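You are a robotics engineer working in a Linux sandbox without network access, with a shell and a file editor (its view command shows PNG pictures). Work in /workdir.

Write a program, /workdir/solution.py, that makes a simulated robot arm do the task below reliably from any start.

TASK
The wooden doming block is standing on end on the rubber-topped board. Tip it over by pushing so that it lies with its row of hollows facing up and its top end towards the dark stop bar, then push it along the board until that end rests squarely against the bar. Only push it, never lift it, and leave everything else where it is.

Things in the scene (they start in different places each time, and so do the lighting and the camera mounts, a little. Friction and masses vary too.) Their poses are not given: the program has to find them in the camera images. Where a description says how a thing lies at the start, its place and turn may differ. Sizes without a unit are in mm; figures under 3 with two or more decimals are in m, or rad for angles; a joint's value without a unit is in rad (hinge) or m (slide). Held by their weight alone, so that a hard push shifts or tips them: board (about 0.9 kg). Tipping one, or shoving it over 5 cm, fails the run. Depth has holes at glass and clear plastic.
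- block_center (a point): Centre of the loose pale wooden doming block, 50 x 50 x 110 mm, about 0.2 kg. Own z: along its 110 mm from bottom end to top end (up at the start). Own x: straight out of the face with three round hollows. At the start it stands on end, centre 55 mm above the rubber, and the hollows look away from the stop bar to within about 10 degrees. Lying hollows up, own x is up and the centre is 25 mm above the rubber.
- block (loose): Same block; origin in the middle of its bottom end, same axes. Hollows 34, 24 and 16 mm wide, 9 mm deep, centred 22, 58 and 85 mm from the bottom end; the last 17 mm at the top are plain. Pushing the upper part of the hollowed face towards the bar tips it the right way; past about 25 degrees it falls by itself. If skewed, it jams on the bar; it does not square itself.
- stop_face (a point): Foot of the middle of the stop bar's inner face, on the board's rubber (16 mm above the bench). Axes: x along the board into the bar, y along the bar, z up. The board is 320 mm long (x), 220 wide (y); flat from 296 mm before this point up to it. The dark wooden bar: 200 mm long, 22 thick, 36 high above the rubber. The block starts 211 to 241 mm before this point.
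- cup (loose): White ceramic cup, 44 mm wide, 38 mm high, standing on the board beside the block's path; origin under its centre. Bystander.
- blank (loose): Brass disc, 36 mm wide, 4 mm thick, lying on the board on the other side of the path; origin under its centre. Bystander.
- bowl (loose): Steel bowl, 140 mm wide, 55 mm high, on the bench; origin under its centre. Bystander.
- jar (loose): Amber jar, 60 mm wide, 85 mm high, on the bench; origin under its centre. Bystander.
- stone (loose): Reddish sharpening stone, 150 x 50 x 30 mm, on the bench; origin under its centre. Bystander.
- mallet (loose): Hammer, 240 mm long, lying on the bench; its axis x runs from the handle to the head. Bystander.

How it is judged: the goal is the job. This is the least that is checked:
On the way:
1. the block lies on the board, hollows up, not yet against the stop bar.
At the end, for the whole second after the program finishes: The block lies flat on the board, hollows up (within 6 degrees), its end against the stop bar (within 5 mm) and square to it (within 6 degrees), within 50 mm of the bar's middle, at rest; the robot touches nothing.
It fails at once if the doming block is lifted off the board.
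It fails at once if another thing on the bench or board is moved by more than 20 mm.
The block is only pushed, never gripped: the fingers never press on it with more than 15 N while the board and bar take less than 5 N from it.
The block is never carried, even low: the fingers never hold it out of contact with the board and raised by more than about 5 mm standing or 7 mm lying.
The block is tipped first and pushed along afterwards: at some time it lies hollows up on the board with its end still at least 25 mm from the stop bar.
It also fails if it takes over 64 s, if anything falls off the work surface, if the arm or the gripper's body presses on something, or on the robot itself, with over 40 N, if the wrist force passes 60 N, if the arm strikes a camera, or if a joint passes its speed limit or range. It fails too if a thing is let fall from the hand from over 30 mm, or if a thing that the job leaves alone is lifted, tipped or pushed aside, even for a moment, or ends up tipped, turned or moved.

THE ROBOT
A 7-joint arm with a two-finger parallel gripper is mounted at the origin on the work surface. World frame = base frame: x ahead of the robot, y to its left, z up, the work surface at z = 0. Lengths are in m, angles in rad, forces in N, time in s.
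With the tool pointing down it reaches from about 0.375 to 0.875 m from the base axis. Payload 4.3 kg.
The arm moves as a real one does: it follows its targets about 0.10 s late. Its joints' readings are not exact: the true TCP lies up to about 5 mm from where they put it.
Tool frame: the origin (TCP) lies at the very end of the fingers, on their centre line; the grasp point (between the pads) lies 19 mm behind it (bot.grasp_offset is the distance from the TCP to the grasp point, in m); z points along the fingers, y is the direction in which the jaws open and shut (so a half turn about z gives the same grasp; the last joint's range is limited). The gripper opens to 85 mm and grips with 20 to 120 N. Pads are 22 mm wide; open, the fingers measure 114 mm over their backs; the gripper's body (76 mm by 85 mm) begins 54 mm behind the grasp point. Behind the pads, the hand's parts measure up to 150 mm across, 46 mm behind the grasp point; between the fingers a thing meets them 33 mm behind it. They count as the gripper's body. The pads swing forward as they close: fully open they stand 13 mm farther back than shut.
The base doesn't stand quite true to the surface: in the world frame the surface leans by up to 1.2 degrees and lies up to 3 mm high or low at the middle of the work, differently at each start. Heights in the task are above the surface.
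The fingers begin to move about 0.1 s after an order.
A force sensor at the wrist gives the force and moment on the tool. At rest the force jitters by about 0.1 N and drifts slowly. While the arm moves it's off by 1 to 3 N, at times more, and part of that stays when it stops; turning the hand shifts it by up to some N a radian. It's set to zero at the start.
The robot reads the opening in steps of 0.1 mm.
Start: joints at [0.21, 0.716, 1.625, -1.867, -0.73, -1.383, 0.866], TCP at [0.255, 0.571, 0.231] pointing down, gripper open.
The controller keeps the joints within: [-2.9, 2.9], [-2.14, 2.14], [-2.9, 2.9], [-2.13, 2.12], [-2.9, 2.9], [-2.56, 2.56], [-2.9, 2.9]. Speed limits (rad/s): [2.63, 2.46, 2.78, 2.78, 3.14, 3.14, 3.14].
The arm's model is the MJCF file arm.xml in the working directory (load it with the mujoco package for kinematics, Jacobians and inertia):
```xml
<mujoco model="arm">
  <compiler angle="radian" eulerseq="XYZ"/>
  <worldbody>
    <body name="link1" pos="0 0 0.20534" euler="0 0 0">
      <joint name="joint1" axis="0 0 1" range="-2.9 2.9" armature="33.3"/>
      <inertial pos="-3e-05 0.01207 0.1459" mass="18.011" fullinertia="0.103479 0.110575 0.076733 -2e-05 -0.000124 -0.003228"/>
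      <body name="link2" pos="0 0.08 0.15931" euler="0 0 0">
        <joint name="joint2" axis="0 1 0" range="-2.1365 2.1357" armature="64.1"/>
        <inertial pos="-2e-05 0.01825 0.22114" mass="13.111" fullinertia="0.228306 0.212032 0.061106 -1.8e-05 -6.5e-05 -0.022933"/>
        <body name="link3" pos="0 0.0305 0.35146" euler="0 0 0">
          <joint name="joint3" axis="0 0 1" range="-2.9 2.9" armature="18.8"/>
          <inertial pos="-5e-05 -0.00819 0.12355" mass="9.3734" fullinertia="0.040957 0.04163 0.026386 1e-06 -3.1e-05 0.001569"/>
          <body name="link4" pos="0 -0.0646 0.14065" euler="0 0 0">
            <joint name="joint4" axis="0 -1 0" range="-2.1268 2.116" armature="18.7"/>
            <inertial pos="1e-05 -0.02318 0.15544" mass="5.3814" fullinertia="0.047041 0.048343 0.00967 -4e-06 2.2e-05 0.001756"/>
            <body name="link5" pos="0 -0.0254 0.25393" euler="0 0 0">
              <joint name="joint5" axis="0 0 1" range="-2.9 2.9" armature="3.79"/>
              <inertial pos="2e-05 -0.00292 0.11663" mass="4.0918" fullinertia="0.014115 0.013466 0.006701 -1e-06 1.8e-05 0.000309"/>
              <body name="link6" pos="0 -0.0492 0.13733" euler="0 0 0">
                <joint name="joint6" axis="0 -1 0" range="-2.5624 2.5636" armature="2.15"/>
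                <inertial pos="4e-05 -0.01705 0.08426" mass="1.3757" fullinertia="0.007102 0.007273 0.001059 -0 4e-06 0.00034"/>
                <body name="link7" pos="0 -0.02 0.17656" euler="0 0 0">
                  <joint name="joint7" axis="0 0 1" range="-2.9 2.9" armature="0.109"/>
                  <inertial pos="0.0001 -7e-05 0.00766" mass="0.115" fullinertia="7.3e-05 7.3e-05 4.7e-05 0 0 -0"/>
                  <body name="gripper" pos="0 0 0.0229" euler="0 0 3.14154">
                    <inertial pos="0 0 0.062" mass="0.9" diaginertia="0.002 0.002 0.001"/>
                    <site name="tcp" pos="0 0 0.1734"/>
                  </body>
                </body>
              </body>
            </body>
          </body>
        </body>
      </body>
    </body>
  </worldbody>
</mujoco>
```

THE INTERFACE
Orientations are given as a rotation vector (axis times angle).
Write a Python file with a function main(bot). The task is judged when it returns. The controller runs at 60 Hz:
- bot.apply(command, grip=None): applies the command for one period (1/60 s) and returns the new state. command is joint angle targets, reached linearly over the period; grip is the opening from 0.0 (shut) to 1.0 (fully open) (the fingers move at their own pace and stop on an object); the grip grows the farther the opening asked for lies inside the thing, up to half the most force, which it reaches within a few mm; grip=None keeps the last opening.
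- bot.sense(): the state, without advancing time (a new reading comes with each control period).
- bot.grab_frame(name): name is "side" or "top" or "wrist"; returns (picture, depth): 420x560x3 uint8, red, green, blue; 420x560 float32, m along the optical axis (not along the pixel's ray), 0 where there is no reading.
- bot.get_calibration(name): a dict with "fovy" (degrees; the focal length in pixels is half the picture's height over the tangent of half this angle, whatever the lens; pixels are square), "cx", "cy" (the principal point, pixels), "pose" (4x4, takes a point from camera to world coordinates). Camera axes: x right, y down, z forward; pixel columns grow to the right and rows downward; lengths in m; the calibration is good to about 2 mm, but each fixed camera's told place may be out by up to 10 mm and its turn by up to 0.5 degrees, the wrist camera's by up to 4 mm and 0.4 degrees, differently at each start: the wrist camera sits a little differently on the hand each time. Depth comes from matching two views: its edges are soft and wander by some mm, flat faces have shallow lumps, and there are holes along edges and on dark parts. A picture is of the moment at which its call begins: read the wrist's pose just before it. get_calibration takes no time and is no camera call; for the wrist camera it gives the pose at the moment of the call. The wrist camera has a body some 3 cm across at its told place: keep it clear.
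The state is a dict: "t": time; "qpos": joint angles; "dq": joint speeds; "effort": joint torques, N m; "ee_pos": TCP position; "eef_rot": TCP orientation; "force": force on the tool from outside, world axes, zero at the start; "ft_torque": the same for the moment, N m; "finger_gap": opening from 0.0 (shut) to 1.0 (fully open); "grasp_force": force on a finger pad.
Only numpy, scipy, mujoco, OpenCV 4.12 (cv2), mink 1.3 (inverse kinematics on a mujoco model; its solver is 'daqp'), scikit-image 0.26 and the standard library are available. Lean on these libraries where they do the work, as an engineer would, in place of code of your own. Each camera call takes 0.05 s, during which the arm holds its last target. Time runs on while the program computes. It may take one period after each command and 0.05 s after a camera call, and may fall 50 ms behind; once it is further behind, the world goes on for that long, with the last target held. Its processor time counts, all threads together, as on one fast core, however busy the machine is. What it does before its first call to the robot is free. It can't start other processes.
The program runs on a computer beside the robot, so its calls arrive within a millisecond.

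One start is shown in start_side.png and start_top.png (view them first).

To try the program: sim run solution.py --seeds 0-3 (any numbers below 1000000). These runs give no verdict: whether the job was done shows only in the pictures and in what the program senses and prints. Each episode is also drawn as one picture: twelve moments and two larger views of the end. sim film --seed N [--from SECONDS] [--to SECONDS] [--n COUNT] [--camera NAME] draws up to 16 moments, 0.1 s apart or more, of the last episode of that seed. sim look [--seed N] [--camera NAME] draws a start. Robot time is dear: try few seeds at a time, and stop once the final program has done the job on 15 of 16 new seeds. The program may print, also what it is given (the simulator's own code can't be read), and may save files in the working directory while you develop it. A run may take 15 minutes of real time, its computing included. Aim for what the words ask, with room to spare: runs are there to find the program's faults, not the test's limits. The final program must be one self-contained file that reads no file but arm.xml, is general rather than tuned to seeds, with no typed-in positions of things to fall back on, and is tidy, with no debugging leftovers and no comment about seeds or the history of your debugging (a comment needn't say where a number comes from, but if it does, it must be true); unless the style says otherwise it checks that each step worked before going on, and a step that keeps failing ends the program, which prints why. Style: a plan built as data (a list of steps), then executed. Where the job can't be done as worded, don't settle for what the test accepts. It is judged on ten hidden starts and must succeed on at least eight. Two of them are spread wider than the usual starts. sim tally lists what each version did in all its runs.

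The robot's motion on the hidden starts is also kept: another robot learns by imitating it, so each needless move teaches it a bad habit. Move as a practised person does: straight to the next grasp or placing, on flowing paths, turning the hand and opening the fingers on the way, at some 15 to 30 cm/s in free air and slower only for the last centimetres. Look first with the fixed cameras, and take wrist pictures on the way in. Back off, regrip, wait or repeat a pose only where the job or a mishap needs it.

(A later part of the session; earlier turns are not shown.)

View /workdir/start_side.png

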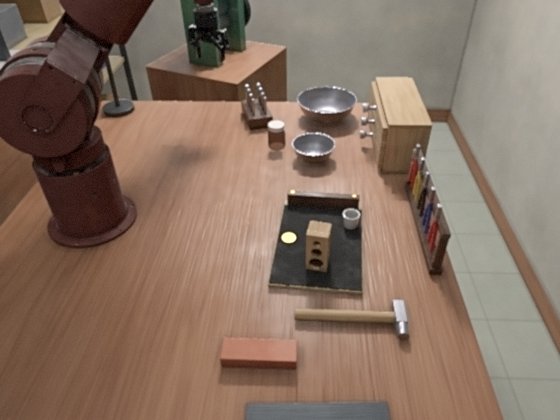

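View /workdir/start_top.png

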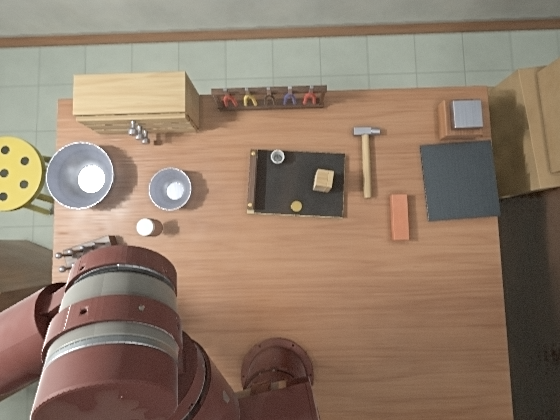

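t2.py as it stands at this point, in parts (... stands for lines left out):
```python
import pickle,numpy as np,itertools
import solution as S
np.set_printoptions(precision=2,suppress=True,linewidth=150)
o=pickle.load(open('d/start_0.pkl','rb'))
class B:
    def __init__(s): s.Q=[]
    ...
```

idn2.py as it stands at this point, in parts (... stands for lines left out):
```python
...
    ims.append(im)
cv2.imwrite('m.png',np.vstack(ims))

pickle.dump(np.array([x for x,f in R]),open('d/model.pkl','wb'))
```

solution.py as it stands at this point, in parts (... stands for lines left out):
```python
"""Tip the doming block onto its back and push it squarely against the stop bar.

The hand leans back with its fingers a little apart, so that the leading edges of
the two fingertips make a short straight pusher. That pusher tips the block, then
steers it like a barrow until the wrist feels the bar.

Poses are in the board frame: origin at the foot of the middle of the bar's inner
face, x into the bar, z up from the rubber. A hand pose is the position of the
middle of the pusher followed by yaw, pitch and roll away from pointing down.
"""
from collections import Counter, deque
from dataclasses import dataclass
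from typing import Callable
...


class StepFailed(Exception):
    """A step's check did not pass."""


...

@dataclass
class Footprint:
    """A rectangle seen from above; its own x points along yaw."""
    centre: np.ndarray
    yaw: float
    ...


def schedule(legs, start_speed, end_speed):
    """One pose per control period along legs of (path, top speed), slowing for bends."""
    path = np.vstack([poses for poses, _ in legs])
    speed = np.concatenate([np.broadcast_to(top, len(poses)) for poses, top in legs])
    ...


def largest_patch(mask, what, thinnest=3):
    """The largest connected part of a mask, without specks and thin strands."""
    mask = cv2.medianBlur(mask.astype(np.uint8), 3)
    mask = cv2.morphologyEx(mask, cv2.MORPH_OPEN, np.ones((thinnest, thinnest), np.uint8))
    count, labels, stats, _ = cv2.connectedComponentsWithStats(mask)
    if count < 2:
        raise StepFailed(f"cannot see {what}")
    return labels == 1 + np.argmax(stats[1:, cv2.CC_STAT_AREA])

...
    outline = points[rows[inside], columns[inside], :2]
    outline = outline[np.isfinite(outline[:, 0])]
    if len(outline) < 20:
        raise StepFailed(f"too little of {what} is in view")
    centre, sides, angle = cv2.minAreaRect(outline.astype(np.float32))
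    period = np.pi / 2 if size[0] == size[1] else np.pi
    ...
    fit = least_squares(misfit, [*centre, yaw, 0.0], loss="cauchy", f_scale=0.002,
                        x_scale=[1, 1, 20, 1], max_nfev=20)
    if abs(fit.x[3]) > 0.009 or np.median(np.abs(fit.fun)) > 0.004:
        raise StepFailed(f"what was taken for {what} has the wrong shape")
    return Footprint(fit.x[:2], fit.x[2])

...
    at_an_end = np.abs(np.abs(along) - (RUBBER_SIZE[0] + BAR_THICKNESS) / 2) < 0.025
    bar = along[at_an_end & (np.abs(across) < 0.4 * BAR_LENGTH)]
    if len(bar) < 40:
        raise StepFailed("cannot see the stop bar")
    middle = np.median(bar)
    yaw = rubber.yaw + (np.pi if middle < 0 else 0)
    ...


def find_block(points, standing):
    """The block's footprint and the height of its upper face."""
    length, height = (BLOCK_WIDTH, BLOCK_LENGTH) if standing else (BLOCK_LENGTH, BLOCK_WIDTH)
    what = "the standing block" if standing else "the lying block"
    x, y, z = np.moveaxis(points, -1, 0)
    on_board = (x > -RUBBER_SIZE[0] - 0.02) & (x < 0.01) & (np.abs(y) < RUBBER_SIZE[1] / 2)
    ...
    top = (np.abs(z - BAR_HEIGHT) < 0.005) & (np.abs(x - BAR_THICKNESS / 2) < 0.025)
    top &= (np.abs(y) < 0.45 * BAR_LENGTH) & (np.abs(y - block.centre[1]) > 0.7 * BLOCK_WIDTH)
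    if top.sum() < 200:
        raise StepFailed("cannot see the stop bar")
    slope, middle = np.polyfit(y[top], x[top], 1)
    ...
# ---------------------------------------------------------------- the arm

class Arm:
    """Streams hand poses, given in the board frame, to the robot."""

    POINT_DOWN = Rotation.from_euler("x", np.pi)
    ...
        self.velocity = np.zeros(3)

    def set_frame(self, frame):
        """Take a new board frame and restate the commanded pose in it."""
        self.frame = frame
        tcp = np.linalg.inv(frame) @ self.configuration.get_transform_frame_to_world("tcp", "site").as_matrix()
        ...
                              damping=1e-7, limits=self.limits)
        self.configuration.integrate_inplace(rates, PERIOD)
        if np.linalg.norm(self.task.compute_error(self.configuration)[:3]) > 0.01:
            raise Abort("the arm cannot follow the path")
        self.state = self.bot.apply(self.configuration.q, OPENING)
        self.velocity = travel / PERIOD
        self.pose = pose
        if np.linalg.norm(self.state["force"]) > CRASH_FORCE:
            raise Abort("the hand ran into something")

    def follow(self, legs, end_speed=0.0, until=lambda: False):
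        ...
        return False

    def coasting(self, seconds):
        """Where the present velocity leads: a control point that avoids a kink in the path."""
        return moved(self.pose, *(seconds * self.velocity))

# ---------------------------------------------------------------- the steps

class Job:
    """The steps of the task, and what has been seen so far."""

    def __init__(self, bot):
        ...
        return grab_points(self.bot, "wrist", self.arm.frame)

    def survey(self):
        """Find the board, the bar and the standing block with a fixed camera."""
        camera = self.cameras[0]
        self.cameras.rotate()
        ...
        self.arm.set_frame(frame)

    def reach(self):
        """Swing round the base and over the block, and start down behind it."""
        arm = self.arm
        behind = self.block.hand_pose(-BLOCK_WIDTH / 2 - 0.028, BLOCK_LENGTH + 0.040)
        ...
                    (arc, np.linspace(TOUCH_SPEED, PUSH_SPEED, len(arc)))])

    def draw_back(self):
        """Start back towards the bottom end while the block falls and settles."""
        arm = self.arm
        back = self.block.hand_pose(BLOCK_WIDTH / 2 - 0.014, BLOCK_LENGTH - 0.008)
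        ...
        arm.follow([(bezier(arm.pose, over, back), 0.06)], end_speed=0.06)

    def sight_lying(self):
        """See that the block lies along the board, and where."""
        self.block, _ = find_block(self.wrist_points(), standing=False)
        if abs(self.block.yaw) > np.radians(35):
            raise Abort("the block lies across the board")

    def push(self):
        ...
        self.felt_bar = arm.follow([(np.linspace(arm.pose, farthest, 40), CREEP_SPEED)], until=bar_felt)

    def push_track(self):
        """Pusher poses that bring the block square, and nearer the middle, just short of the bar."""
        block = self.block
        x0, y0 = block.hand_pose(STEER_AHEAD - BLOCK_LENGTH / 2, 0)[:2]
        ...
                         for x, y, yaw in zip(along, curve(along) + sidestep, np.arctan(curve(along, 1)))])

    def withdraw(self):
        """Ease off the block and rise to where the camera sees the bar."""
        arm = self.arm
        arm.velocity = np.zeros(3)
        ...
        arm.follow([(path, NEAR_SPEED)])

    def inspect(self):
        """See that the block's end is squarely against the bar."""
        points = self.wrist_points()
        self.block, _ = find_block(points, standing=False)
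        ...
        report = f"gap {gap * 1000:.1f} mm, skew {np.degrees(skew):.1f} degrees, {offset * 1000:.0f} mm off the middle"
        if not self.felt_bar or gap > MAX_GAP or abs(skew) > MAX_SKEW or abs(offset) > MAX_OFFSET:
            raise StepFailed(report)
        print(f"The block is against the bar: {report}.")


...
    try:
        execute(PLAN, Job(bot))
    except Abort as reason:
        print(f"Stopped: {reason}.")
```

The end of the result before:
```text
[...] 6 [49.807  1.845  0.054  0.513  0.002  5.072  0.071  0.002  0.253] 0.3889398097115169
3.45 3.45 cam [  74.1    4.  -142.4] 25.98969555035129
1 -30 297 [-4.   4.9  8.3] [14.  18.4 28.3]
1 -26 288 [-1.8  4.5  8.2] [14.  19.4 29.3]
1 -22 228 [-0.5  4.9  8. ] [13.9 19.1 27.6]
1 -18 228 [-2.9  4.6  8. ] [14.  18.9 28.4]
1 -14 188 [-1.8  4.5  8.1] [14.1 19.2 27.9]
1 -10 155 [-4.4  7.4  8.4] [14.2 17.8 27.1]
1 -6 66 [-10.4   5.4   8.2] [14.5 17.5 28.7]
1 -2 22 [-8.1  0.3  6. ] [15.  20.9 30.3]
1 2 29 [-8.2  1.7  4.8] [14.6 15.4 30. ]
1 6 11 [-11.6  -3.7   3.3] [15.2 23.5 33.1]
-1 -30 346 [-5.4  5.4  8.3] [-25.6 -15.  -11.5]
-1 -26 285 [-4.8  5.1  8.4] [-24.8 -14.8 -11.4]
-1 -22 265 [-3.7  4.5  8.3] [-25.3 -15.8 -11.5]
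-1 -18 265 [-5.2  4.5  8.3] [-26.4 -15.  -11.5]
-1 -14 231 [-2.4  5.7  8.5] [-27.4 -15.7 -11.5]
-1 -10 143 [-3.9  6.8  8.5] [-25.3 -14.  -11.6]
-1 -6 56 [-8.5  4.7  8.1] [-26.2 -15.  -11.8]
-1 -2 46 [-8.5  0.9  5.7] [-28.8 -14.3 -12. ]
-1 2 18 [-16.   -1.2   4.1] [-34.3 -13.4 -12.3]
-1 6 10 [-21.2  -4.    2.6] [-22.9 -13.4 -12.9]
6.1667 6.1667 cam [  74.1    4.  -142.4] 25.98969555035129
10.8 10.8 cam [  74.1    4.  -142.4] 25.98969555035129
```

```bash
cd /workdir; for s in $(seq 100 129); do sim look --seed $s --camera top; done | awk '{print $2}' > looks.txt; python - <<'E'
import cv2,numpy as np
I=[cv2.resize(cv2.imread(f.strip())[100:280,170:410],None,fx=1.35,fy=1.35,interpolation=cv2.INTER_CUBIC) for f in open('looks.txt')]
for i,x in enumerate(I): cv2.putText(x,str(100+i),(2,235),0,.6,(255,255,255),2)
cv2.imwrite('m.png',np.vstack([np.hstack(I[i:i+6]) for i in range(0,30,6)]))
E
```

View /workdir/m.png

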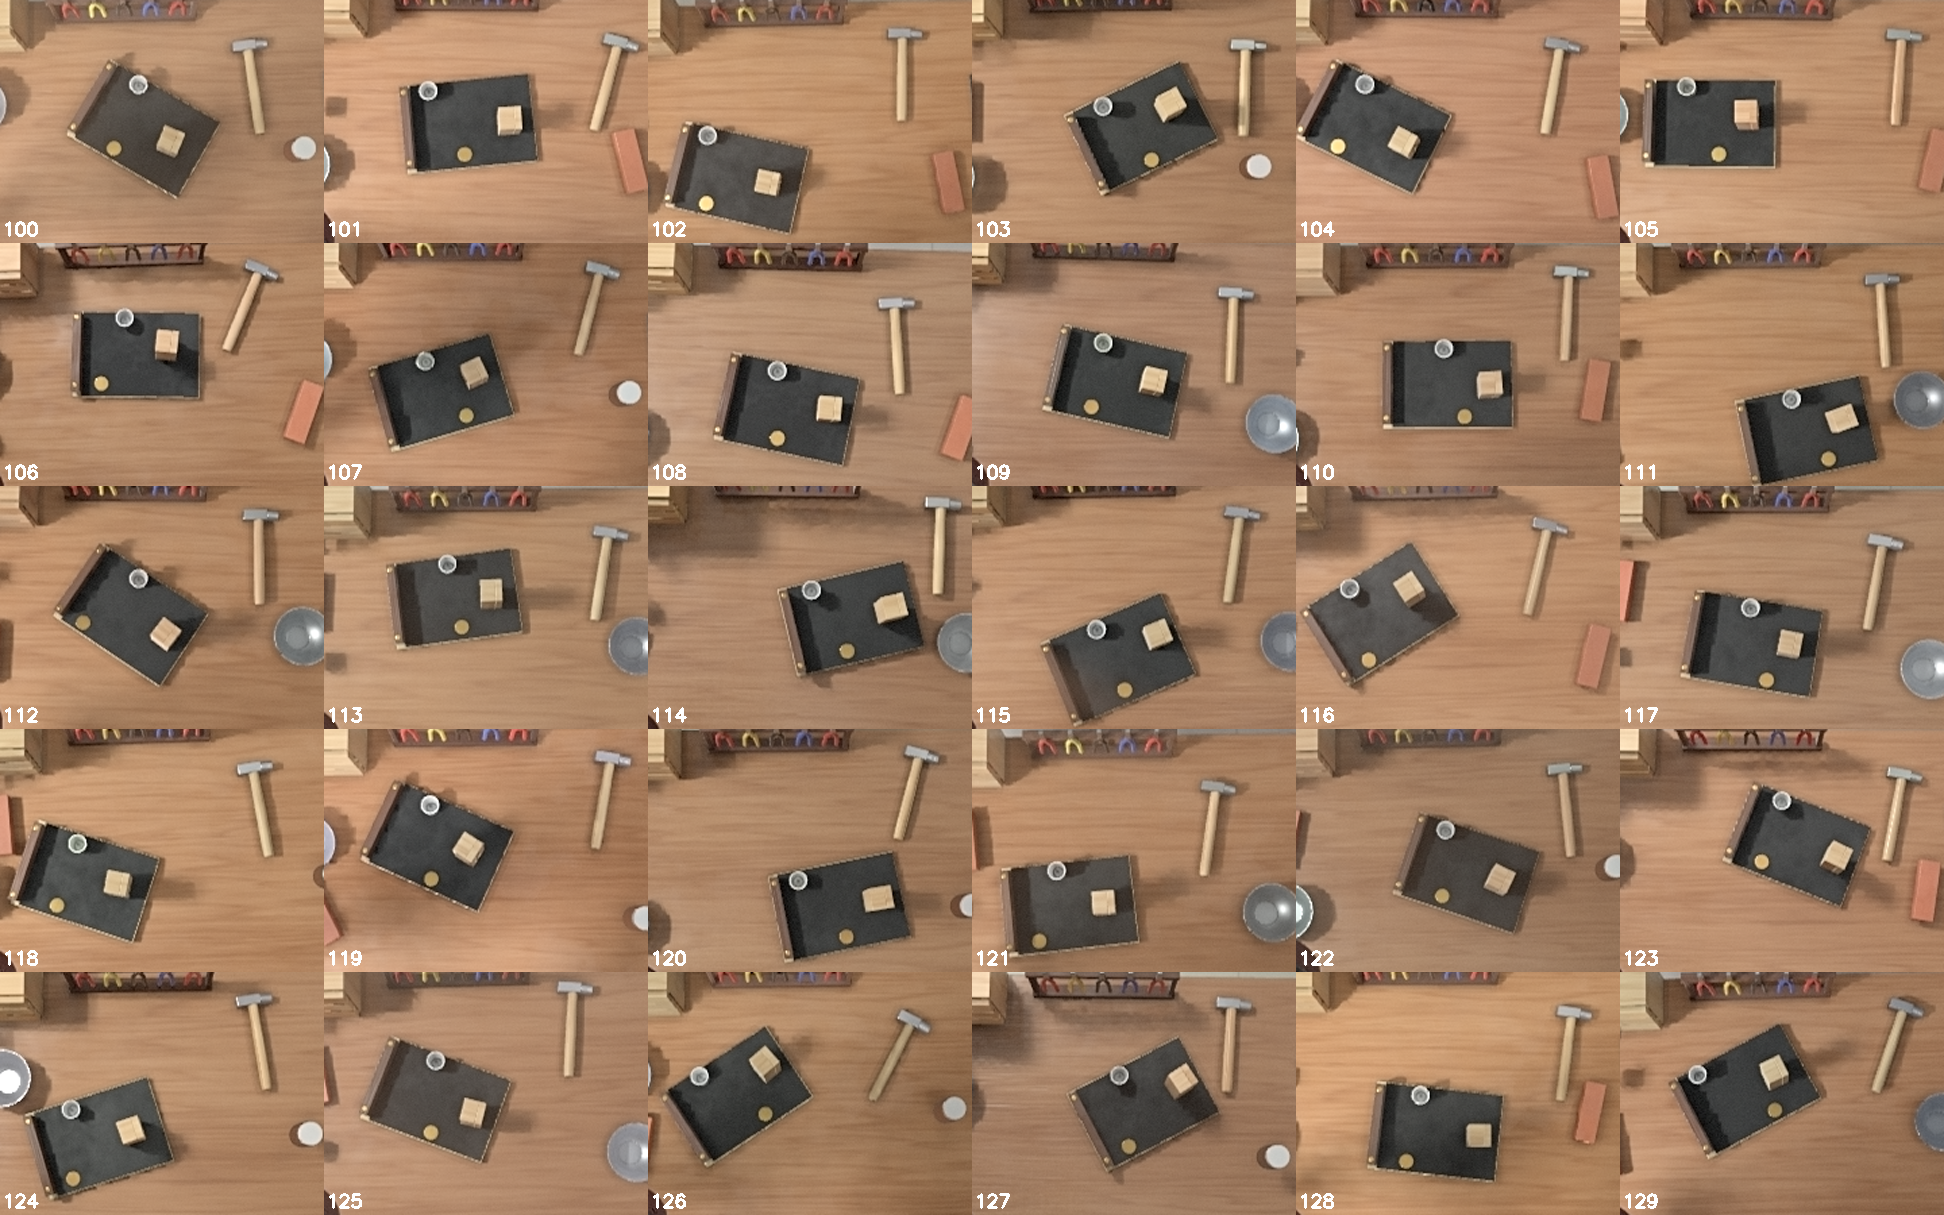

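```bash
cd /workdir; cat > solution.py <<'E'
"""Tip the doming block onto its back and push it squarely against the stop bar.

The hand leans back with its fingers a little apart, so that the leading edges of
the two fingertips make a short straight pusher. That pusher tips the block, then
steers it like a barrow until the wrist feels the bar.

Poses are in the board frame: origin at the foot of the middle of the bar's inner
face, x into the bar, z up from the rubber. A hand pose is the position of the
middle of the pusher, then the hand's yaw, its roll about the direction of the
push, and its lean. Units are m, rad, N and s.
"""
from collections import deque
from dataclasses import dataclass
from typing import Callable

import cv2
import mink
import mujoco
import numpy as np
from scipy.integrate import cumulative_trapezoid
from scipy.interpolate import BPoly
from scipy.optimize import least_squares
from scipy.spatial.transform import Rotation

PERIOD = 1 / 60

# The things.
BLOCK_WIDTH, BLOCK_LENGTH = 0.050, 0.110
RUBBER_SIZE, RUBBER_HEIGHT = (0.296, 0.220), 0.016
BAR_THICKNESS, BAR_LENGTH, BAR_HEIGHT = 0.022, 0.200, 0.036

# The hand and arm.
PAD_HALF_WIDTH = 0.011
OPENING = 0.026 / 0.085        # the fingertips straddle the small hollow and fit on the end face
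LEAN = np.radians(20)          # only the fingertips touch, and the camera sees ahead
WRIST_LENGTH = 0.373           # from the fingertips to the wrist's bend
WRIST_RADII = (0.50, 0.84)     # the bend's comfortable distances from the base axis
MAX_ROLL = np.radians(20)
JOINT_SPEED = 1.8
ELBOW_SWIVEL = 2               # index of the joint that swings the elbow out sideways
ELBOW_RAISED = 0.6             # its preferred angle, which leaves the other joints room
ELBOW_TRAVEL = 0.35            # hand travel over which it gets most of the way there

# The motion.
FREE_SPEED, NEAR_SPEED, PUSH_SPEED, TOUCH_SPEED, CREEP_SPEED = 0.28, 0.16, 0.06, 0.035, 0.010
FREE_ACCELERATION, NEAR_ACCELERATION = 0.6, 0.35
RUN_IN = 0.014                 # straight approach in which the arm settles before it touches
TIP_HEIGHT = 0.097
TIP_ANGLE = np.radians(35)     # well past the block's balance
PUSH_HEIGHT = 0.020
STEER_AHEAD = 0.095            # from the pushed end to the point that does not slip sideways
MAX_SIDESTEP = 0.10            # sideways travel towards the middle, as a share of the push
CREEP_ZONE, OVERRUN = 0.006, 0.005   # the bar is felt for this far before and beyond its place

# A fingertip that sinks while it pushes wedges the block onto the rubber and drags the board.
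PUSH_SLOPE = 0.02              # so the push climbs very slightly,
RELIEF_FORCE = 1.0             # and when the hand presses down harder than this
RELIEF_RATE = 0.002            # it rises at this speed for each further newton,
MAX_RELIEF = 0.004             # by this much at most
RUBBER_FRICTION = 0.7          # rough share of a downward force that is felt as drag
BAR_FORCE = 1.3                # rise over the sliding force that means the bar
CRASH_FORCE = 20.0

# What counts as done.
MAX_GAP, MAX_SKEW, MAX_OFFSET = 0.003, np.radians(3.5), 0.047
MAX_TRIES = 3


class StepFailed(Exception):
    """A step's check did not pass."""


class Abort(Exception):
    """There is no sense in going on."""


# ---------------------------------------------------------------- geometry

def turn(yaw):
    return np.array([[np.cos(yaw), -np.sin(yaw)], [np.sin(yaw), np.cos(yaw)]])


def level_frame(origin, yaw=0.0):
    frame = np.eye(4)
    frame[:2, :2] = turn(yaw)
    frame[:3, 3] = origin
    return frame


def transform(frame, points):
    return points @ frame[:3, :3].T + frame[:3, 3]


@dataclass
class Footprint:
    """A rectangle seen from above; its own x points along yaw."""
    centre: np.ndarray
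    yaw: float

    def local(self, xy):
        return (xy - self.centre) @ turn(self.yaw)

    def ahead(self, distance):
        return self.centre + distance * turn(self.yaw)[:, 0]


def bezier(*controls):
    return BPoly(np.array(controls)[:, None], [0, 1])(np.linspace(0, 1, 200))


def moved(pose, dx=0.0, dy=0.0, dz=0.0):
    return pose + [dx, dy, dz, 0, 0, 0]


def schedule(legs, start_speed, end_speed, acceleration):
    """One pose per control period along legs of (path, top speed), slowing for bends."""
    path = np.vstack([poses for poses, _ in legs])
    speed = np.concatenate([np.broadcast_to(top, len(poses)) for poses, top in legs])
    keep = np.r_[True, np.linalg.norm(np.diff(path[:, :3], axis=0), axis=1) > 1e-7]
    path, speed = path[keep], speed[keep]
    steps = np.diff(path[:, :3], axis=0)
    lengths = np.linalg.norm(steps, axis=1)
    bends = np.linalg.norm(np.diff(steps / lengths[:, None], axis=0), axis=1) / lengths[1:]
    cornering = np.maximum(np.sqrt(acceleration / (bends + 1e-9)), TOUCH_SPEED)
    speed[1:-1] = np.minimum(speed[1:-1], cornering)
    speed[0], speed[-1] = start_speed, end_speed
    gain = 2 * acceleration * np.r_[0, np.cumsum(lengths)]
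    squared = np.minimum.accumulate(speed ** 2 - gain) + gain
    squared = np.minimum.accumulate((squared + gain)[::-1])[::-1] - gain
    speed = np.sqrt(np.maximum(squared, 0))
    times = np.r_[0, np.cumsum(2 * lengths / (speed[1:] + speed[:-1]))]
    ticks = np.linspace(0, times[-1], int(np.ceil(times[-1] / PERIOD)) + 1)[1:]
    return np.column_stack([np.interp(ticks, times, column) for column in path.T])


# ---------------------------------------------------------------- vision

def grab_points(bot, camera):
    """The camera's depth picture as world points, NaN where there is no reading."""
    calibration = bot.get_calibration(camera)
    _, depth = bot.grab_frame(camera)
    height, width = depth.shape
    focal = height / 2 / np.tan(np.radians(calibration["fovy"]) / 2)
    depth = np.where(depth > 0, depth, np.nan)
    across = (np.arange(width) - calibration["cx"]) / focal
    down = (np.arange(height)[:, None] - calibration["cy"]) / focal
    return cv2.transform(np.dstack([across * depth, down * depth, depth]), calibration["pose"][:3])


def in_frame(frame, points):
    return cv2.transform(points, np.linalg.inv(frame)[:3])


def largest_patch(mask, what, thinnest=3):
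    """The largest connected part of a mask, without specks and thin strands."""
    mask = cv2.medianBlur(mask.astype(np.uint8), 3)
    mask = cv2.morphologyEx(mask, cv2.MORPH_OPEN, np.ones((thinnest, thinnest), np.uint8))
    count, labels, stats, _ = cv2.connectedComponentsWithStats(mask)
    if count < 2:
        raise StepFailed(f"cannot see {what}")
    return labels == 1 + np.argmax(stats[1:, cv2.CC_STAT_AREA])


def fit_footprint(points, patch, size, what):
    """Fit a rectangle of known size to the outline of a patch, with the least yaw that fits."""
    contours, _ = cv2.findContours(patch.astype(np.uint8), cv2.RETR_EXTERNAL, cv2.CHAIN_APPROX_NONE)
    columns, rows = contours[0][:, 0].T
    inside = (rows > 2) & (rows < patch.shape[0] - 3) & (columns > 2) & (columns < patch.shape[1] - 3)
    outline = points[rows[inside], columns[inside], :2]
    outline = outline[np.isfinite(outline[:, 0])]
    if len(outline) < 20:
        raise StepFailed(f"too little of {what} is in view")
    centre, sides, angle = cv2.minAreaRect(outline.astype(np.float32))
    yaw = np.radians(angle) + np.pi / 2 * ((sides[1] > sides[0]) != (size[1] > size[0]))
    symmetry = np.pi / 2 if size[0] == size[1] else np.pi
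    yaw = (yaw + symmetry / 2) % symmetry - symmetry / 2

    def misfit(unknowns):
        x, y, heading, shrinkage = unknowns
        local = Footprint(np.array([x, y]), heading).local(outline)
        return (np.abs(local) - np.divide(size, 2) + shrinkage).max(axis=1)

    fit = least_squares(misfit, [*centre, yaw, 0.0], loss="cauchy", f_scale=0.002,
                        x_scale=[1, 1, 20, 1], max_nfev=20)
    if abs(fit.x[3]) > 0.009 or np.median(np.abs(fit.fun)) > 0.005:
        raise StepFailed(f"what was taken for {what} has the wrong shape")
    return Footprint(fit.x[:2], fit.x[2])


def find_bench(points):
    """A frame that lies in the bench top, from world points."""
    points = points[::4, ::4].reshape(-1, 3)
    radius = np.hypot(points[:, 0], points[:, 1])
    points = points[(radius > 0.25) & (radius < 0.9) & (np.abs(points[:, 2]) < 0.04)]
    design = np.column_stack([points[:, :2], np.ones(len(points))])
    plane = np.array([0, 0, np.median(points[:, 2])])
    for tolerance in (0.015, 0.010, 0.006, 0.005):
        near = np.abs(design @ plane - points[:, 2]) < tolerance
        plane = np.linalg.lstsq(design[near], points[near, 2], rcond=None)[0]
    frame = level_frame([0, 0, plane[2]])
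    frame[:3, :3] = Rotation.from_rotvec([plane[1], -plane[0], 0]).as_matrix()
    return frame


def find_board(points):
    """The board frame, from points in the bench frame."""
    height = points[..., 2]
    patch = largest_patch(np.abs(height - RUBBER_HEIGHT) < 0.008, "the board", thinnest=7)
    rubber = fit_footprint(points, patch, RUBBER_SIZE, "the board")
    along, across = rubber.local(points[np.abs(height - RUBBER_HEIGHT - BAR_HEIGHT) < 0.010][:, :2]).T
    at_an_end = np.abs(np.abs(along) - (RUBBER_SIZE[0] + BAR_THICKNESS) / 2) < 0.020
    bar = along[at_an_end & (np.abs(across) < 0.4 * BAR_LENGTH)]
    if len(bar) < 40:
        raise StepFailed("cannot see the stop bar")
    end = np.sign(np.median(bar))
    face = np.median(bar[bar * end > 0]) - end * BAR_THICKNESS / 2
    return level_frame([*rubber.ahead(face), RUBBER_HEIGHT], rubber.yaw + np.pi * (end < 0))


def find_top_face(points, region, height, slack, size, what):
    """Footprint and true height of a level face that lies within `slack` of a height."""
    z = points[..., 2]
    top = np.nanmedian(z[largest_patch(region & (np.abs(z - height) < slack), what)])
    return fit_footprint(points, largest_patch(region & (np.abs(z - top) < 0.005), what), size, what), top


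def find_block(points, standing):
    """The block's footprint and the height of its upper face."""
    x, y = points[..., 0], points[..., 1]
    region = (x > -RUBBER_SIZE[0] - 0.02) & (x < 0.02) & (np.abs(y) < RUBBER_SIZE[1] / 2)
    if standing:
        return find_top_face(points, region, BLOCK_LENGTH, 0.025, (BLOCK_WIDTH, BLOCK_WIDTH), "the standing block")
    return find_top_face(points, region, BLOCK_WIDTH, 0.007, (BLOCK_LENGTH, BLOCK_WIDTH), "the lying block")


def find_bar(points):
    """The footprint of the stop bar."""
    region = (np.abs(points[..., 0] - BAR_THICKNESS / 2) < 0.03) & (np.abs(points[..., 1]) < 0.6 * BAR_LENGTH)
    return find_top_face(points, region, BAR_HEIGHT, 0.007, (BAR_THICKNESS, BAR_LENGTH), "the stop bar")[0]


def find_pusher(points):
    """The point midway between the fingertips' leading corners, from points in the tool frame."""
    x, y, z = points[(np.abs(points) < [0.02, 0.03, 0.025]).all(axis=-1)].T
    pads = z < -0.010
    left, right = y[pads & (y > 0)], y[pads & (y < 0)]
    if min(len(left), len(right)) < 50:
        raise StepFailed("cannot see the fingertips")
    front = np.percentile(x[pads], 85)
    middle = (np.percentile(left, 3) + np.percentile(right, 97)) / 2
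    return np.array([front, middle, np.percentile(z[x > front - 0.0015], 99)])


# ---------------------------------------------------------------- the arm

class Arm:
    """Streams hand poses, given in the board frame, to the robot."""

    POINT_DOWN = Rotation.from_euler("x", np.pi)

    def __init__(self, bot):
        self.bot = bot
        model = mujoco.MjModel.from_xml_path("arm.xml")
        self.task = mink.FrameTask("tcp", "site", position_cost=1.0, orientation_cost=0.3)
        self.posture = mink.PostureTask(model, cost=0.01 * (np.arange(model.nv) == ELBOW_SWIVEL))
        self.limits = [
            mink.ConfigurationLimit(model, min_distance_from_limits=0.06),
            mink.VelocityLimit(model, {model.joint(i).name: JOINT_SPEED for i in range(model.njnt)}),
        ]
        self.configuration = mink.Configuration(model)
        self.state = bot.sense()
        self.configuration.update(self.state["qpos"])
        self.pusher = np.array([PAD_HALF_WIDTH, 0.0, 0.0])
        self.frame = self.pose = None
        self.velocity = np.zeros(3)

    def set_frame(self, frame):
        """Take a new board frame and restate the commanded pose in it."""
        self.frame = frame
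        tcp = np.linalg.inv(frame) @ self.configuration.get_transform_frame_to_world("tcp", "site").as_matrix()
        angles = (Rotation.from_matrix(tcp[:3, :3]) * self.POINT_DOWN).as_euler("ZXY")
        self.pose = np.r_[transform(tcp, self.pusher), angles]

    def base(self):
        """Where the base axis stands."""
        return np.linalg.inv(self.frame)[:2, 3]

    def pressing(self):
        """The force that the hand exerts."""
        return -self.state["force"] @ self.frame[:3, :3]

    def look(self):
        """Wrist picture: board-frame points without the hand, and all points in the tool frame."""
        state = self.bot.sense()
        tool = level_frame(state["ee_pos"])
        tool[:3, :3] = Rotation.from_rotvec(state["eef_rot"]).as_matrix()
        points = grab_points(self.bot, "wrist")
        scene, in_tool = in_frame(self.frame, points), in_frame(tool, points)
        scene[(in_tool[..., 2] < 0.010) & (in_tool[..., 0] < 0.020)] = np.nan
        return scene, in_tool

    def command(self, pose):
        tcp = np.eye(4)
        tcp[:3, :3] = (Rotation.from_euler("ZXY", pose[3:]) * self.POINT_DOWN).as_matrix()
        tcp[:3, 3] = pose[:3] - tcp[:3, :3] @ self.pusher
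        self.task.set_target(mink.SE3.from_matrix(self.frame @ tcp))
        travel = pose[:3] - self.pose[:3]
        posture = self.configuration.q
        posture[ELBOW_SWIVEL] += (ELBOW_RAISED - posture[ELBOW_SWIVEL]) * np.linalg.norm(travel) / ELBOW_TRAVEL
        self.posture.set_target(posture)
        rates = mink.solve_ik(self.configuration, [self.task, self.posture], PERIOD, "daqp",
                              damping=1e-7, limits=self.limits)
        self.configuration.integrate_inplace(rates, PERIOD)
        if np.linalg.norm(self.task.compute_error(self.configuration)[:3]) > 0.01:
            raise Abort("the arm cannot follow the path")
        self.state = self.bot.apply(self.configuration.q, OPENING)
        self.pose, self.velocity = pose, travel / PERIOD
        if np.linalg.norm(self.state["force"]) > CRASH_FORCE:
            raise Abort("the hand ran into something")

    def poses_along(self, legs, end_speed=0.0, acceleration=NEAR_ACCELERATION):
        return schedule(legs, np.linalg.norm(self.velocity), end_speed, acceleration)

    def follow(self, legs, end_speed=0.0, acceleration=NEAR_ACCELERATION):
        """Run on from the present speed along the legs; returns the forces felt on the way."""
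        forces = []
        for pose in self.poses_along(legs, end_speed, acceleration):
            self.command(pose)
            forces.append(self.pressing())
        return np.array(forces)

    def hold(self, seconds):
        for _ in range(round(seconds / PERIOD)):
            self.command(self.pose)

    def coasting(self, seconds):
        """Where the present velocity leads: a control point that avoids a kink in the path."""
        return moved(self.pose, *(seconds * self.velocity))


# ---------------------------------------------------------------- the steps

class Job:
    """The steps of the task, and what has been seen so far."""

    def __init__(self, bot):
        self.bot = bot
        self.arm = Arm(bot)
        self.cameras = deque(["top", "side"])
        self.block = None
        self.roll = 0.0
        self.idle_force = np.zeros(3)

    def hand_pose(self, block, ahead, height):
        """The pusher square to the block, on its centre line, `ahead` of its centre."""
        return np.r_[block.ahead(ahead), height, block.yaw, self.roll, -LEAN]

    def choose_roll(self):
        """The least roll that keeps the wrist at a comfortable distance from the base."""
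        rolls = np.array(sorted(np.linspace(-MAX_ROLL, MAX_ROLL, 21), key=abs))
        wrists = WRIST_LENGTH * np.column_stack([np.full_like(rolls, -np.sin(LEAN)), -np.cos(LEAN) * np.sin(rolls)])
        strain = 0.0
        for place in (self.block.ahead(-BLOCK_WIDTH), np.array([-BLOCK_LENGTH, 0.0])):
            radii = np.linalg.norm(place + wrists - self.arm.base(), axis=1)
            strain = np.maximum(strain, np.abs(radii - np.clip(radii, *WRIST_RADII)))
        return rolls[np.argmin(strain)]

    def approach(self, face, height):
        """Legs that sweep down behind a face of the block and run straight in to touch it."""
        arm = self.arm
        turning, near, touch = (self.hand_pose(self.block, face - back, height)
                                for back in (RUN_IN + 0.018, RUN_IN, 0.0))
        return [(bezier(arm.pose, arm.coasting(0.2), turning, near), NEAR_SPEED),
                (np.linspace(near, touch, 20), TOUCH_SPEED)]

    def survey(self):
        """Find the board, the bar and the standing block with a fixed camera."""
        points = grab_points(self.bot, self.cameras[0])
        bench = find_bench(points)
        frame = bench @ find_board(in_frame(bench, points))
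        self.block, _ = find_block(in_frame(frame, points), standing=True)
        self.arm.set_frame(frame)
        self.roll = self.choose_roll()

    def switch_camera(self):
        self.cameras.rotate()

    def reach(self):
        """Swing round the base and over the block, and start down behind it."""
        arm = self.arm
        above = self.hand_pose(self.block, -BLOCK_WIDTH / 2 - 0.010, BLOCK_LENGTH + 0.100)
        behind = self.hand_pose(self.block, -BLOCK_WIDTH / 2 - 0.030, BLOCK_LENGTH + 0.045)
        path = bezier(arm.pose, (arm.pose + above) / 2, above, behind)
        # Bow the path out to an arc, or the elbow would have to fold up completely.
        spokes = path[:, :2] - arm.base()
        radii = np.linalg.norm(spokes, axis=1)
        swept = np.arctan2(spokes @ [-spokes[0, 1], spokes[0, 0]], spokes @ spokes[0])
        arc = radii[0] + (radii[-1] - radii[0]) * swept / swept[-1]
        path[:, :2] = arm.base() + spokes * (arc / radii)[:, None]
        arm.follow([(path, FREE_SPEED)], end_speed=0.08, acceleration=FREE_ACCELERATION)

    def sight_standing(self):
        """See block and fingertips in one picture, which takes out the cameras' mounting errors."""
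        scene, in_tool = self.arm.look()
        seen, top = find_block(scene, standing=True)
        self.arm.pusher = find_pusher(in_tool)
        self.arm.set_frame(self.arm.frame @ level_frame([*(seen.centre - self.block.centre), top - BLOCK_LENGTH]))
        self.block.yaw = seen.yaw

    def tip(self):
        """Push the top of the block along its arc about the far bottom edge."""
        arc = np.array([
            self.hand_pose(self.block, BLOCK_WIDTH / 2 - BLOCK_WIDTH * np.cos(a) + TIP_HEIGHT * np.sin(a),
                           BLOCK_WIDTH * np.sin(a) + TIP_HEIGHT * np.cos(a))
            for a in np.linspace(0, TIP_ANGLE, 60)])
        speeds = np.interp(np.linspace(0, 1, len(arc)), [0, 0.3], [TOUCH_SPEED, 0.08])
        self.arm.follow([*self.approach(-BLOCK_WIDTH / 2, TIP_HEIGHT), (arc, speeds)])

    def draw_back(self):
        """Start back towards the bottom end while the block falls and settles."""
        over = self.hand_pose(self.block, BLOCK_WIDTH / 2 - 0.012, BLOCK_LENGTH + 0.004)
        back = self.hand_pose(self.block, BLOCK_WIDTH / 2 - 0.022, BLOCK_LENGTH - 0.012)
        self.arm.follow([(bezier(self.arm.pose, over, back), 0.08)], end_speed=0.07)

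    def sight_lying(self):
        """See that the block lies along the board, and where."""
        self.block, _ = find_block(self.arm.look()[0], standing=False)
        if abs(self.block.yaw) > np.radians(35):
            raise Abort("the block lies across the board")

    def tip_if_standing(self):
        try:
            self.block, _ = find_block(self.arm.look()[0], standing=True)
        except StepFailed:
            return
        self.tip()
        self.draw_back()

    def descend(self):
        """Come down to the block's bottom end, noting what the wrist reads in free air."""
        forces = self.arm.follow(self.approach(-BLOCK_LENGTH / 2, PUSH_HEIGHT), end_speed=TOUCH_SPEED)
        self.idle_force = np.median(forces[-40:], axis=0)

    def push_track(self):
        """Pusher poses that bring the block square, and nearer the middle, just short of the bar."""
        x0, y0 = self.block.ahead(STEER_AHEAD - BLOCK_LENGTH / 2)
        run = max(STEER_AHEAD - BLOCK_LENGTH - CREEP_ZONE - x0, 0.002)
        along = np.linspace(0, run, 100)
        ease = (1 - np.cos(np.pi * along / run)) / 2
        yaws = self.block.yaw * (1 - ease)
        sideways = y0 + cumulative_trapezoid(np.tan(yaws), along, initial=0)
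        sideways -= ease * np.clip(sideways[-1], -MAX_SIDESTEP * run, MAX_SIDESTEP * run)
        return np.array([
            self.hand_pose(Footprint(np.array([x0 + x, y]), yaw), -STEER_AHEAD, PUSH_HEIGHT + PUSH_SLOPE * x)
            for x, y, yaw in zip(along, sideways, yaws)])

    def push(self):
        """Steer the block square along the board, then creep on until the bar is felt."""
        arm = self.arm
        track = self.push_track()
        speeds = np.interp(np.linspace(0, 1, len(track)), [0, 0.2, 0.8, 1],
                           [TOUCH_SPEED, PUSH_SPEED, PUSH_SPEED, 2 * CREEP_SPEED])
        creep = CREEP_ZONE + OVERRUN
        farthest = moved(track[-1], dx=creep, dz=PUSH_SLOPE * creep)
        relief, drags = 0.0, []
        for pose in arm.poses_along([(track, speeds), (np.linspace(track[-1], farthest, 20), CREEP_SPEED)]):
            arm.command(moved(pose, dz=relief))
            forward, _, upward = arm.pressing() - self.idle_force
            relief = min(relief + RELIEF_RATE * PERIOD * max(-upward - RELIEF_FORCE, 0), MAX_RELIEF)
            drags.append(forward - RUBBER_FRICTION * max(-upward, 0))
            if pose[0] > track[-1, 0] and min(drags[-2:]) > np.median(drags) + BAR_FORCE:
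                break
        self.block = Footprint(arm.pose[:2] + [BLOCK_LENGTH / 2, 0], 0.0)

    def withdraw(self):
        """Ease off the block and rise to where the camera sees the bar."""
        pose = self.arm.pose
        path = bezier(pose, moved(pose, dx=-0.018), moved(pose, dx=-0.018, dz=0.03), moved(pose, dx=-0.010, dz=0.115))
        self.arm.follow([(path, NEAR_SPEED)], acceleration=FREE_ACCELERATION)

    def inspect(self):
        """See that the block's end is squarely against the bar."""
        scene, _ = self.arm.look()
        block, _ = find_block(scene, standing=False)
        bar = find_bar(scene)
        face = Footprint(bar.ahead(-BAR_THICKNESS / 2), bar.yaw)
        self.arm.set_frame(self.arm.frame @ level_frame([*face.centre, 0], face.yaw))
        self.block = Footprint(face.local(block.centre), block.yaw - face.yaw)
        (end, offset), skew = self.block.ahead(BLOCK_LENGTH / 2), self.block.yaw
        report = f"gap {-end * 1000:.1f} mm, skew {np.degrees(skew):.1f} deg, {offset * 1000:.0f} mm off the middle"
        if -end > MAX_GAP or abs(skew) > MAX_SKEW:
            raise StepFailed(report)
        if abs(offset) > MAX_OFFSET:
            raise Abort(f"the block ended too far to one side: {report}")
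        print(f"The block is against the bar: {report}.")


# ---------------------------------------------------------------- the plan

@dataclass
class Step:
    name: str
    action: Callable[[Job], None]
    remedy: tuple = ()         # actions to take before a failed step is tried again


PLAN = [
    Step("survey the board", Job.survey, remedy=(Job.switch_camera,)),
    Step("reach behind the block", Job.reach),
    Step("sight the standing block", Job.sight_standing),
    Step("tip the block", Job.tip),
    Step("draw back", Job.draw_back),
    Step("sight the lying block", Job.sight_lying, remedy=(Job.tip_if_standing,)),
    Step("descend to its end", Job.descend),
    Step("push it to the bar", Job.push),
    Step("withdraw", Job.withdraw),
    Step("inspect the result", Job.inspect, remedy=(Job.descend, Job.push, Job.withdraw)),
]


def execute(step, job):
    for attempt in range(MAX_TRIES):
        if attempt:
            if job.arm.pose is not None:
                job.arm.hold(0.3)
            for action in step.remedy:
                action(job)
        try:
            return step.action(job)
        except StepFailed as reason:
            print(f"Could not {step.name}: {reason}.")
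    raise Abort(f"the step '{step.name}' keeps failing")


def main(bot):
    job = Job(bot)
    try:
        for step in PLAN:
            execute(step, job)
    except Abort as reason:
        print(f"Stopped: {reason}.")
E
cat > t2.py <<'E'
import pickle,numpy as np,itertools,mujoco
import solution as S
np.set_printoptions(precision=2,suppress=True,linewidth=170)
o=pickle.load(open('d/start_0.pkl','rb'));MP=pickle.load(open('d/model.pkl','rb')).T
m=mujoco.MjModel.from_xml_path('arm.xml');d=mujoco.MjData(m)
def track(U):
    w,z,dl,al,f,ki,d2,im,thr=MP;n=3;dt=1/180;T=np.arange(len(U))/60;TT=np.arange(len(U)*n)*dt
    g=lambda D:np.stack([np.interp(TT-D[j],T,U[:,j]) for j in range(7)],1)
    r=g(dl);r2=g(d2);rd=np.gradient(r,dt,axis=0)*al;sp=np.interp(TT-.05,T,abs(np.gradient(U,axis=0)).max(1)*60)
    q=U[0].copy();v=0*q;I=0*q;out=[];kp=w*w;kd=2*z*w;fd=f*kp*dt
    for i in range(len(TT)):
        if i%n==0: out.append(q)
        I=np.clip(I+(sp[i]<.35)*ki*(r2[i]-q)*dt,-im,im);v=v+dt*(kp*(r[i]-q+I)+kd*rd[i]);v=(v-np.clip(v,-fd,fd))/(1+kd*dt); q=q+v*dt
    return np.array(out)
def fk(Q,F):
    P=[]
    for q in Q: d.qpos[:]=q;mujoco.mj_kinematics(m,d);P.append(d.site_xpos[0].copy())
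    return S.transform(np.linalg.inv(F),np.array(P))*1000
class B:
    def __init__(s): s.Q=[]
    def sense(s): return o['s']
    def apply(s,q,g): s.Q.append(q); return o['s']
for n,(cx,cy,yaw) in enumerate(itertools.product((.44,.5,.58,.68),(-.16,0,.16),(50,90,130))):
    b=B(); j=S.Job(b); F=np.eye(4); F[:2,:2]=S.turn(np.radians(yaw)); F[:2,3]=np.array([cx,cy])+.136*F[:2,0];F[2,3]=.016
    j.arm.set_frame(F); j.block=S.Footprint(np.array([-.23,0.]),.17*(n%3-1)*(-1)**(n//3)); j.roll=j.choose_roll(); ix={}
    try:
        for st in (j.reach,j.tip,j.draw_back,j.descend,j.push,j.withdraw):
            if st==j.descend: j.block=S.Footprint(j.block.ahead(.08),j.block.yaw)
            if st in(j.tip,j.descend): b.Q+=[b.Q[-1]]*3
            st(); ix[st.__name__]=len(b.Q)
        e=''
    except S.Abort as x: print(cx,cy,yaw,'FAIL',st.__name__,np.degrees(j.roll));continue
    Q=np.array(b.Q); P=fk(track(Q),F);C=fk(Q,F); a,z=ix['descend']+6,ix['push']; E=P[6:]-C[:-6]
    sink=(np.maximum.accumulate(P[a:z,2])-P[a:z,2]).max()
    print(cx,cy,yaw,'roll %3.0f'%np.degrees(j.roll),abs(Q).max(0),'v %.2f'%(abs(np.diff(Q,axis=0)).max()*60),'sink %.1f rise %.1f'%(sink,P[a:z,2].max()-P[a,2]),'minz %.1f'%P[:,2].min(),'push err',abs(E[a-6:z-6]).max(0),'tip err',abs(E[ix['tip']-70:ix['tip']-30]).max(0))
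print({k:round(v/60,2) for k,v in ix.items()})
E
python t2.py
```

```text
0.44 -0.16 50 roll  10 [1.39 0.71 1.62 2.07 0.73 1.38 1.59] v 0.75 sink 0.4 rise 1.8 minz 15.1 push err [1.61 3.4  0.67] tip err [1.84 1.04 0.77]
0.44 -0.16 90 roll   0 [1.15 0.73 1.62 2.07 0.73 1.38 2.1 ] v 1.05 sink 0.1 rise 1.8 minz 14.7 push err [0.87 0.89 0.2 ] tip err [0.91 0.79 0.36]
0.44 -0.16 130 roll   0 [0.84 0.85 1.62 1.99 0.73 1.5  2.59] v 1.38 sink 0.2 rise 1.9 minz 14.1 push err [1.31 1.79 0.28] tip err [1.57 1.11 0.55]
0.44 0 50 roll  20 [1.06 0.71 1.62 2.07 0.73 1.38 1.56] v 1.10 sink 0.4 rise 2.4 minz 15.2 push err [3.13 3.41 0.67] tip err [1.54 2.23 0.67]
0.44 0 90 roll  10 [0.93 0.71 1.62 2.07 0.73 1.38 1.79] v 1.21 sink 0.2 rise 1.7 minz 15.0 push err [1.32 1.65 0.43] tip err [0.44 0.72 0.29]
0.44 0 130 roll   0 [0.76 0.74 1.62 2.06 0.73 1.38 2.2 ] v 1.33 sink 0.1 rise 1.9 minz 14.6 push err [0.89 0.53 0.14] tip err [1.13 0.71 0.39]
0.44 0.16 50 roll  20 [0.25 0.81 1.62 2.07 1.22 1.38 1.96] v 1.80 sink 0.1 rise 2.0 minz 15.7 push err [2.75 1.31 0.22] tip err [3.78 1.67 1.21]
0.44 0.16 90 roll  10 [0.72 0.71 1.62 2.07 0.73 1.38 1.58] v 1.32 sink 0.1 rise 2.3 minz 14.9 push err [1.62 2.95 0.48] tip err [0.65 1.56 0.7 ]
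0.44 0.16 130 roll   0 [0.48 0.75 1.62 2.07 0.73 1.38 2.15] v 1.64 sink 1.0 rise 1.9 minz 14.6 push err [2.4  6.63 1.19] tip err [0.73 1.13 0.41]
0.5 -0.16 50 roll   2 [1.25 0.71 1.62 2.07 0.73 1.38 1.73] v 0.84 sink 0.2 rise 2.5 minz 15.0 push err [2.62 1.49 0.48] tip err [0.6  0.54 0.34]
0.5 -0.16 90 roll   0 [1.07 0.79 1.62 1.93 0.73 1.38 2.03] v 1.02 sink 0.1 rise 1.9 minz 14.6 push err [0.87 0.59 0.18] tip err [0.91 0.78 0.39]
0.5 -0.16 130 roll   0 [0.81 0.91 1.62 1.88 0.73 1.52 2.36] v 1.20 sink 0.2 rise 1.9 minz 13.9 push err [1.43 0.79 0.24] tip err [1.35 2.07 0.57]
0.5 0 50 roll  20 [0.98 0.74 1.62 2.07 0.73 1.38 1.39] v 0.89 sink 0.8 rise 1.3 minz 14.6 push err [1.35 2.31 1.19] tip err [1.24 1.77 0.68]
0.5 0 90 roll   0 [0.93 0.71 1.62 2.07 0.73 1.38 1.87] v 1.08 sink 0.3 rise 1.7 minz 14.9 push err [0.91 1.51 0.52] tip err [0.53 0.72 0.32]
0.5 0 130 roll   0 [0.59 0.85 1.62 1.96 0.73 1.45 2.37] v 1.43 sink 0.2 rise 1.9 minz 14.2 push err [2.21 2.83 0.31] tip err [1.32 1.12 0.52]
0.5 0.16 50 roll  20 [0.62 0.71 1.62 2.07 0.73 1.38 1.39] v 1.16 sink 1.2 rise 2.1 minz 14.5 push err [2.33 3.34 1.17] tip err [1.55 0.91 0.71]
0.5 0.16 90 roll   0 [0.72 0.71 1.62 2.07 0.73 1.38 1.65] v 1.14 sink 0.1 rise 2.0 minz 14.7 push err [1.22 1.38 0.32] tip err [1.45 0.59 0.39]
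0.5 0.16 130 roll   0 [0.52 0.78 1.62 1.92 0.73 1.38 1.92] v 1.36 sink 0.1 rise 1.9 minz 14.6 push err [1.04 1.75 0.25] tip err [0.66 0.75 0.4 ]
0.58 -0.16 50 roll   0 [1.17 0.73 1.62 2.06 0.73 1.38 1.36] v 0.68 sink 0.8 rise 1.5 minz 14.5 push err [1.11 2.02 1.36] tip err [0.92 2.8  1.1 ]
0.58 -0.16 90 roll   0 [0.95 0.88 1.62 1.88 0.73 1.38 1.96] v 1.00 sink 0.1 rise 1.9 minz 14.3 push err [0.88 0.57 0.22] tip err [0.96 0.74 0.43]
0.58 -0.16 130 roll  -2 [0.71 1.12 1.62 1.87 0.73 1.85 2.64] v 1.26 sink 0.4 rise 2.0 minz 13.1 push err [1.45 1.28 0.51] tip err [1.55 1.16 1.06]
0.58 0 50 roll   8 [0.94 0.71 1.62 2.03 0.73 1.38 1.38] v 0.90 sink 0.7 rise 2.4 minz 14.9 push err [2.23 3.41 0.57] tip err [1.81 2.27 1.31]
0.58 0 90 roll   0 [0.83 0.78 1.62 1.91 0.73 1.38 1.78] v 1.03 sink 0.0 rise 1.9 minz 14.7 push err [0.65 0.41 0.13] tip err [0.59 0.67 0.35]
0.58 0 130 roll   0 [0.59 0.93 1.62 1.87 0.73 1.48 2.11] v 1.21 sink 0.2 rise 1.9 minz 13.9 push err [0.92 0.55 0.22] tip err [1.36 0.65 0.55]
0.58 0.16 50 roll  20 [0.64 0.8  1.62 2.07 0.73 1.38 1.09] v 0.92 sink 0.5 rise 1.2 minz 14.3 push err [1.57 1.79 0.9 ] tip err [1.59 2.04 1.3 ]
0.58 0.16 90 roll   0 [0.65 0.73 1.62 1.95 0.73 1.38 1.56] v 1.08 sink 0.2 rise 2.5 minz 14.9 push err [1.06 3.1  0.78] tip err [1.19 0.35 0.48]
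0.58 0.16 130 roll   0 [0.33 0.95 1.62 1.87 0.73 1.53 2.16] v 1.43 sink 0.3 rise 1.9 minz 13.8 push err [0.92 1.11 0.4 ] tip err [1.08 1.19 0.6 ]
0.68 -0.16 50 roll   0 [1.   0.82 1.62 1.88 0.73 1.38 1.48] v 0.80 sink 0.6 rise 2.3 minz 14.9 push err [0.89 2.82 0.47] tip err [0.86 1.95 0.54]
0.68 -0.16 90 roll   0 [0.79 1.02 1.62 1.87 0.73 1.51 1.9 ] v 0.95 sink 0.1 rise 1.9 minz 13.8 push err [0.93 0.57 0.29] tip err [1.04 0.75 0.54]
0.68 -0.16 130 roll -20 [0.74 1.15 1.62 1.87 0.73 1.65 2.61] v 1.11 sink 0.3 rise 2.0 minz 12.8 push err [1.19 3.34 0.47] tip err [1.64 0.59 1.33]
0.68 0 50 roll   0 [0.82 0.79 1.62 2.06 0.73 1.38 0.93] v 0.67 sink 1.0 rise 0.7 minz 12.3 push err [1.17 1.19 1.37] tip err [0.96 1.4  1.46]
0.68 0 90 roll   0 [0.7  0.91 1.62 1.87 0.73 1.38 1.71] v 0.99 sink 0.0 rise 2.0 minz 14.4 push err [0.7  0.4  0.18] tip err [0.62 0.63 0.39]
0.68 0 130 roll -14 [0.54 1.17 1.62 1.87 0.73 1.8  2.57] v 1.30 sink 0.4 rise 2.0 minz 12.8 push err [1.54 1.89 0.68] tip err [1.63 1.29 1.53]
0.68 0.16 50 roll   0 [0.61 0.76 1.62 2.03 0.73 1.38 0.99] v 0.82 sink 1.8 rise 0.6 minz 12.6 push err [2.08 1.14 1.54] tip err [1.13 1.04 1.33]
0.68 0.16 90 roll   0 [0.55 0.86 1.62 1.87 0.73 1.38 1.49] v 1.01 sink 0.6 rise 2.6 minz 14.8 push err [1.02 2.93 0.86] tip err [1.22 0.27 0.42]
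0.68 0.16 130 roll  -4 [0.34 1.03 1.62 1.87 0.73 1.49 1.96] v 1.15 sink 0.1 rise 1.9 minz 13.6 push err [1.29 1.84 0.25] tip err [1.17 0.71 0.64]
{'reach': 3.2, 'tip': 5.35, 'draw_back': 5.95, 'descend': 7.2, 'push': 10.15, 'withdraw': 11.2}
```

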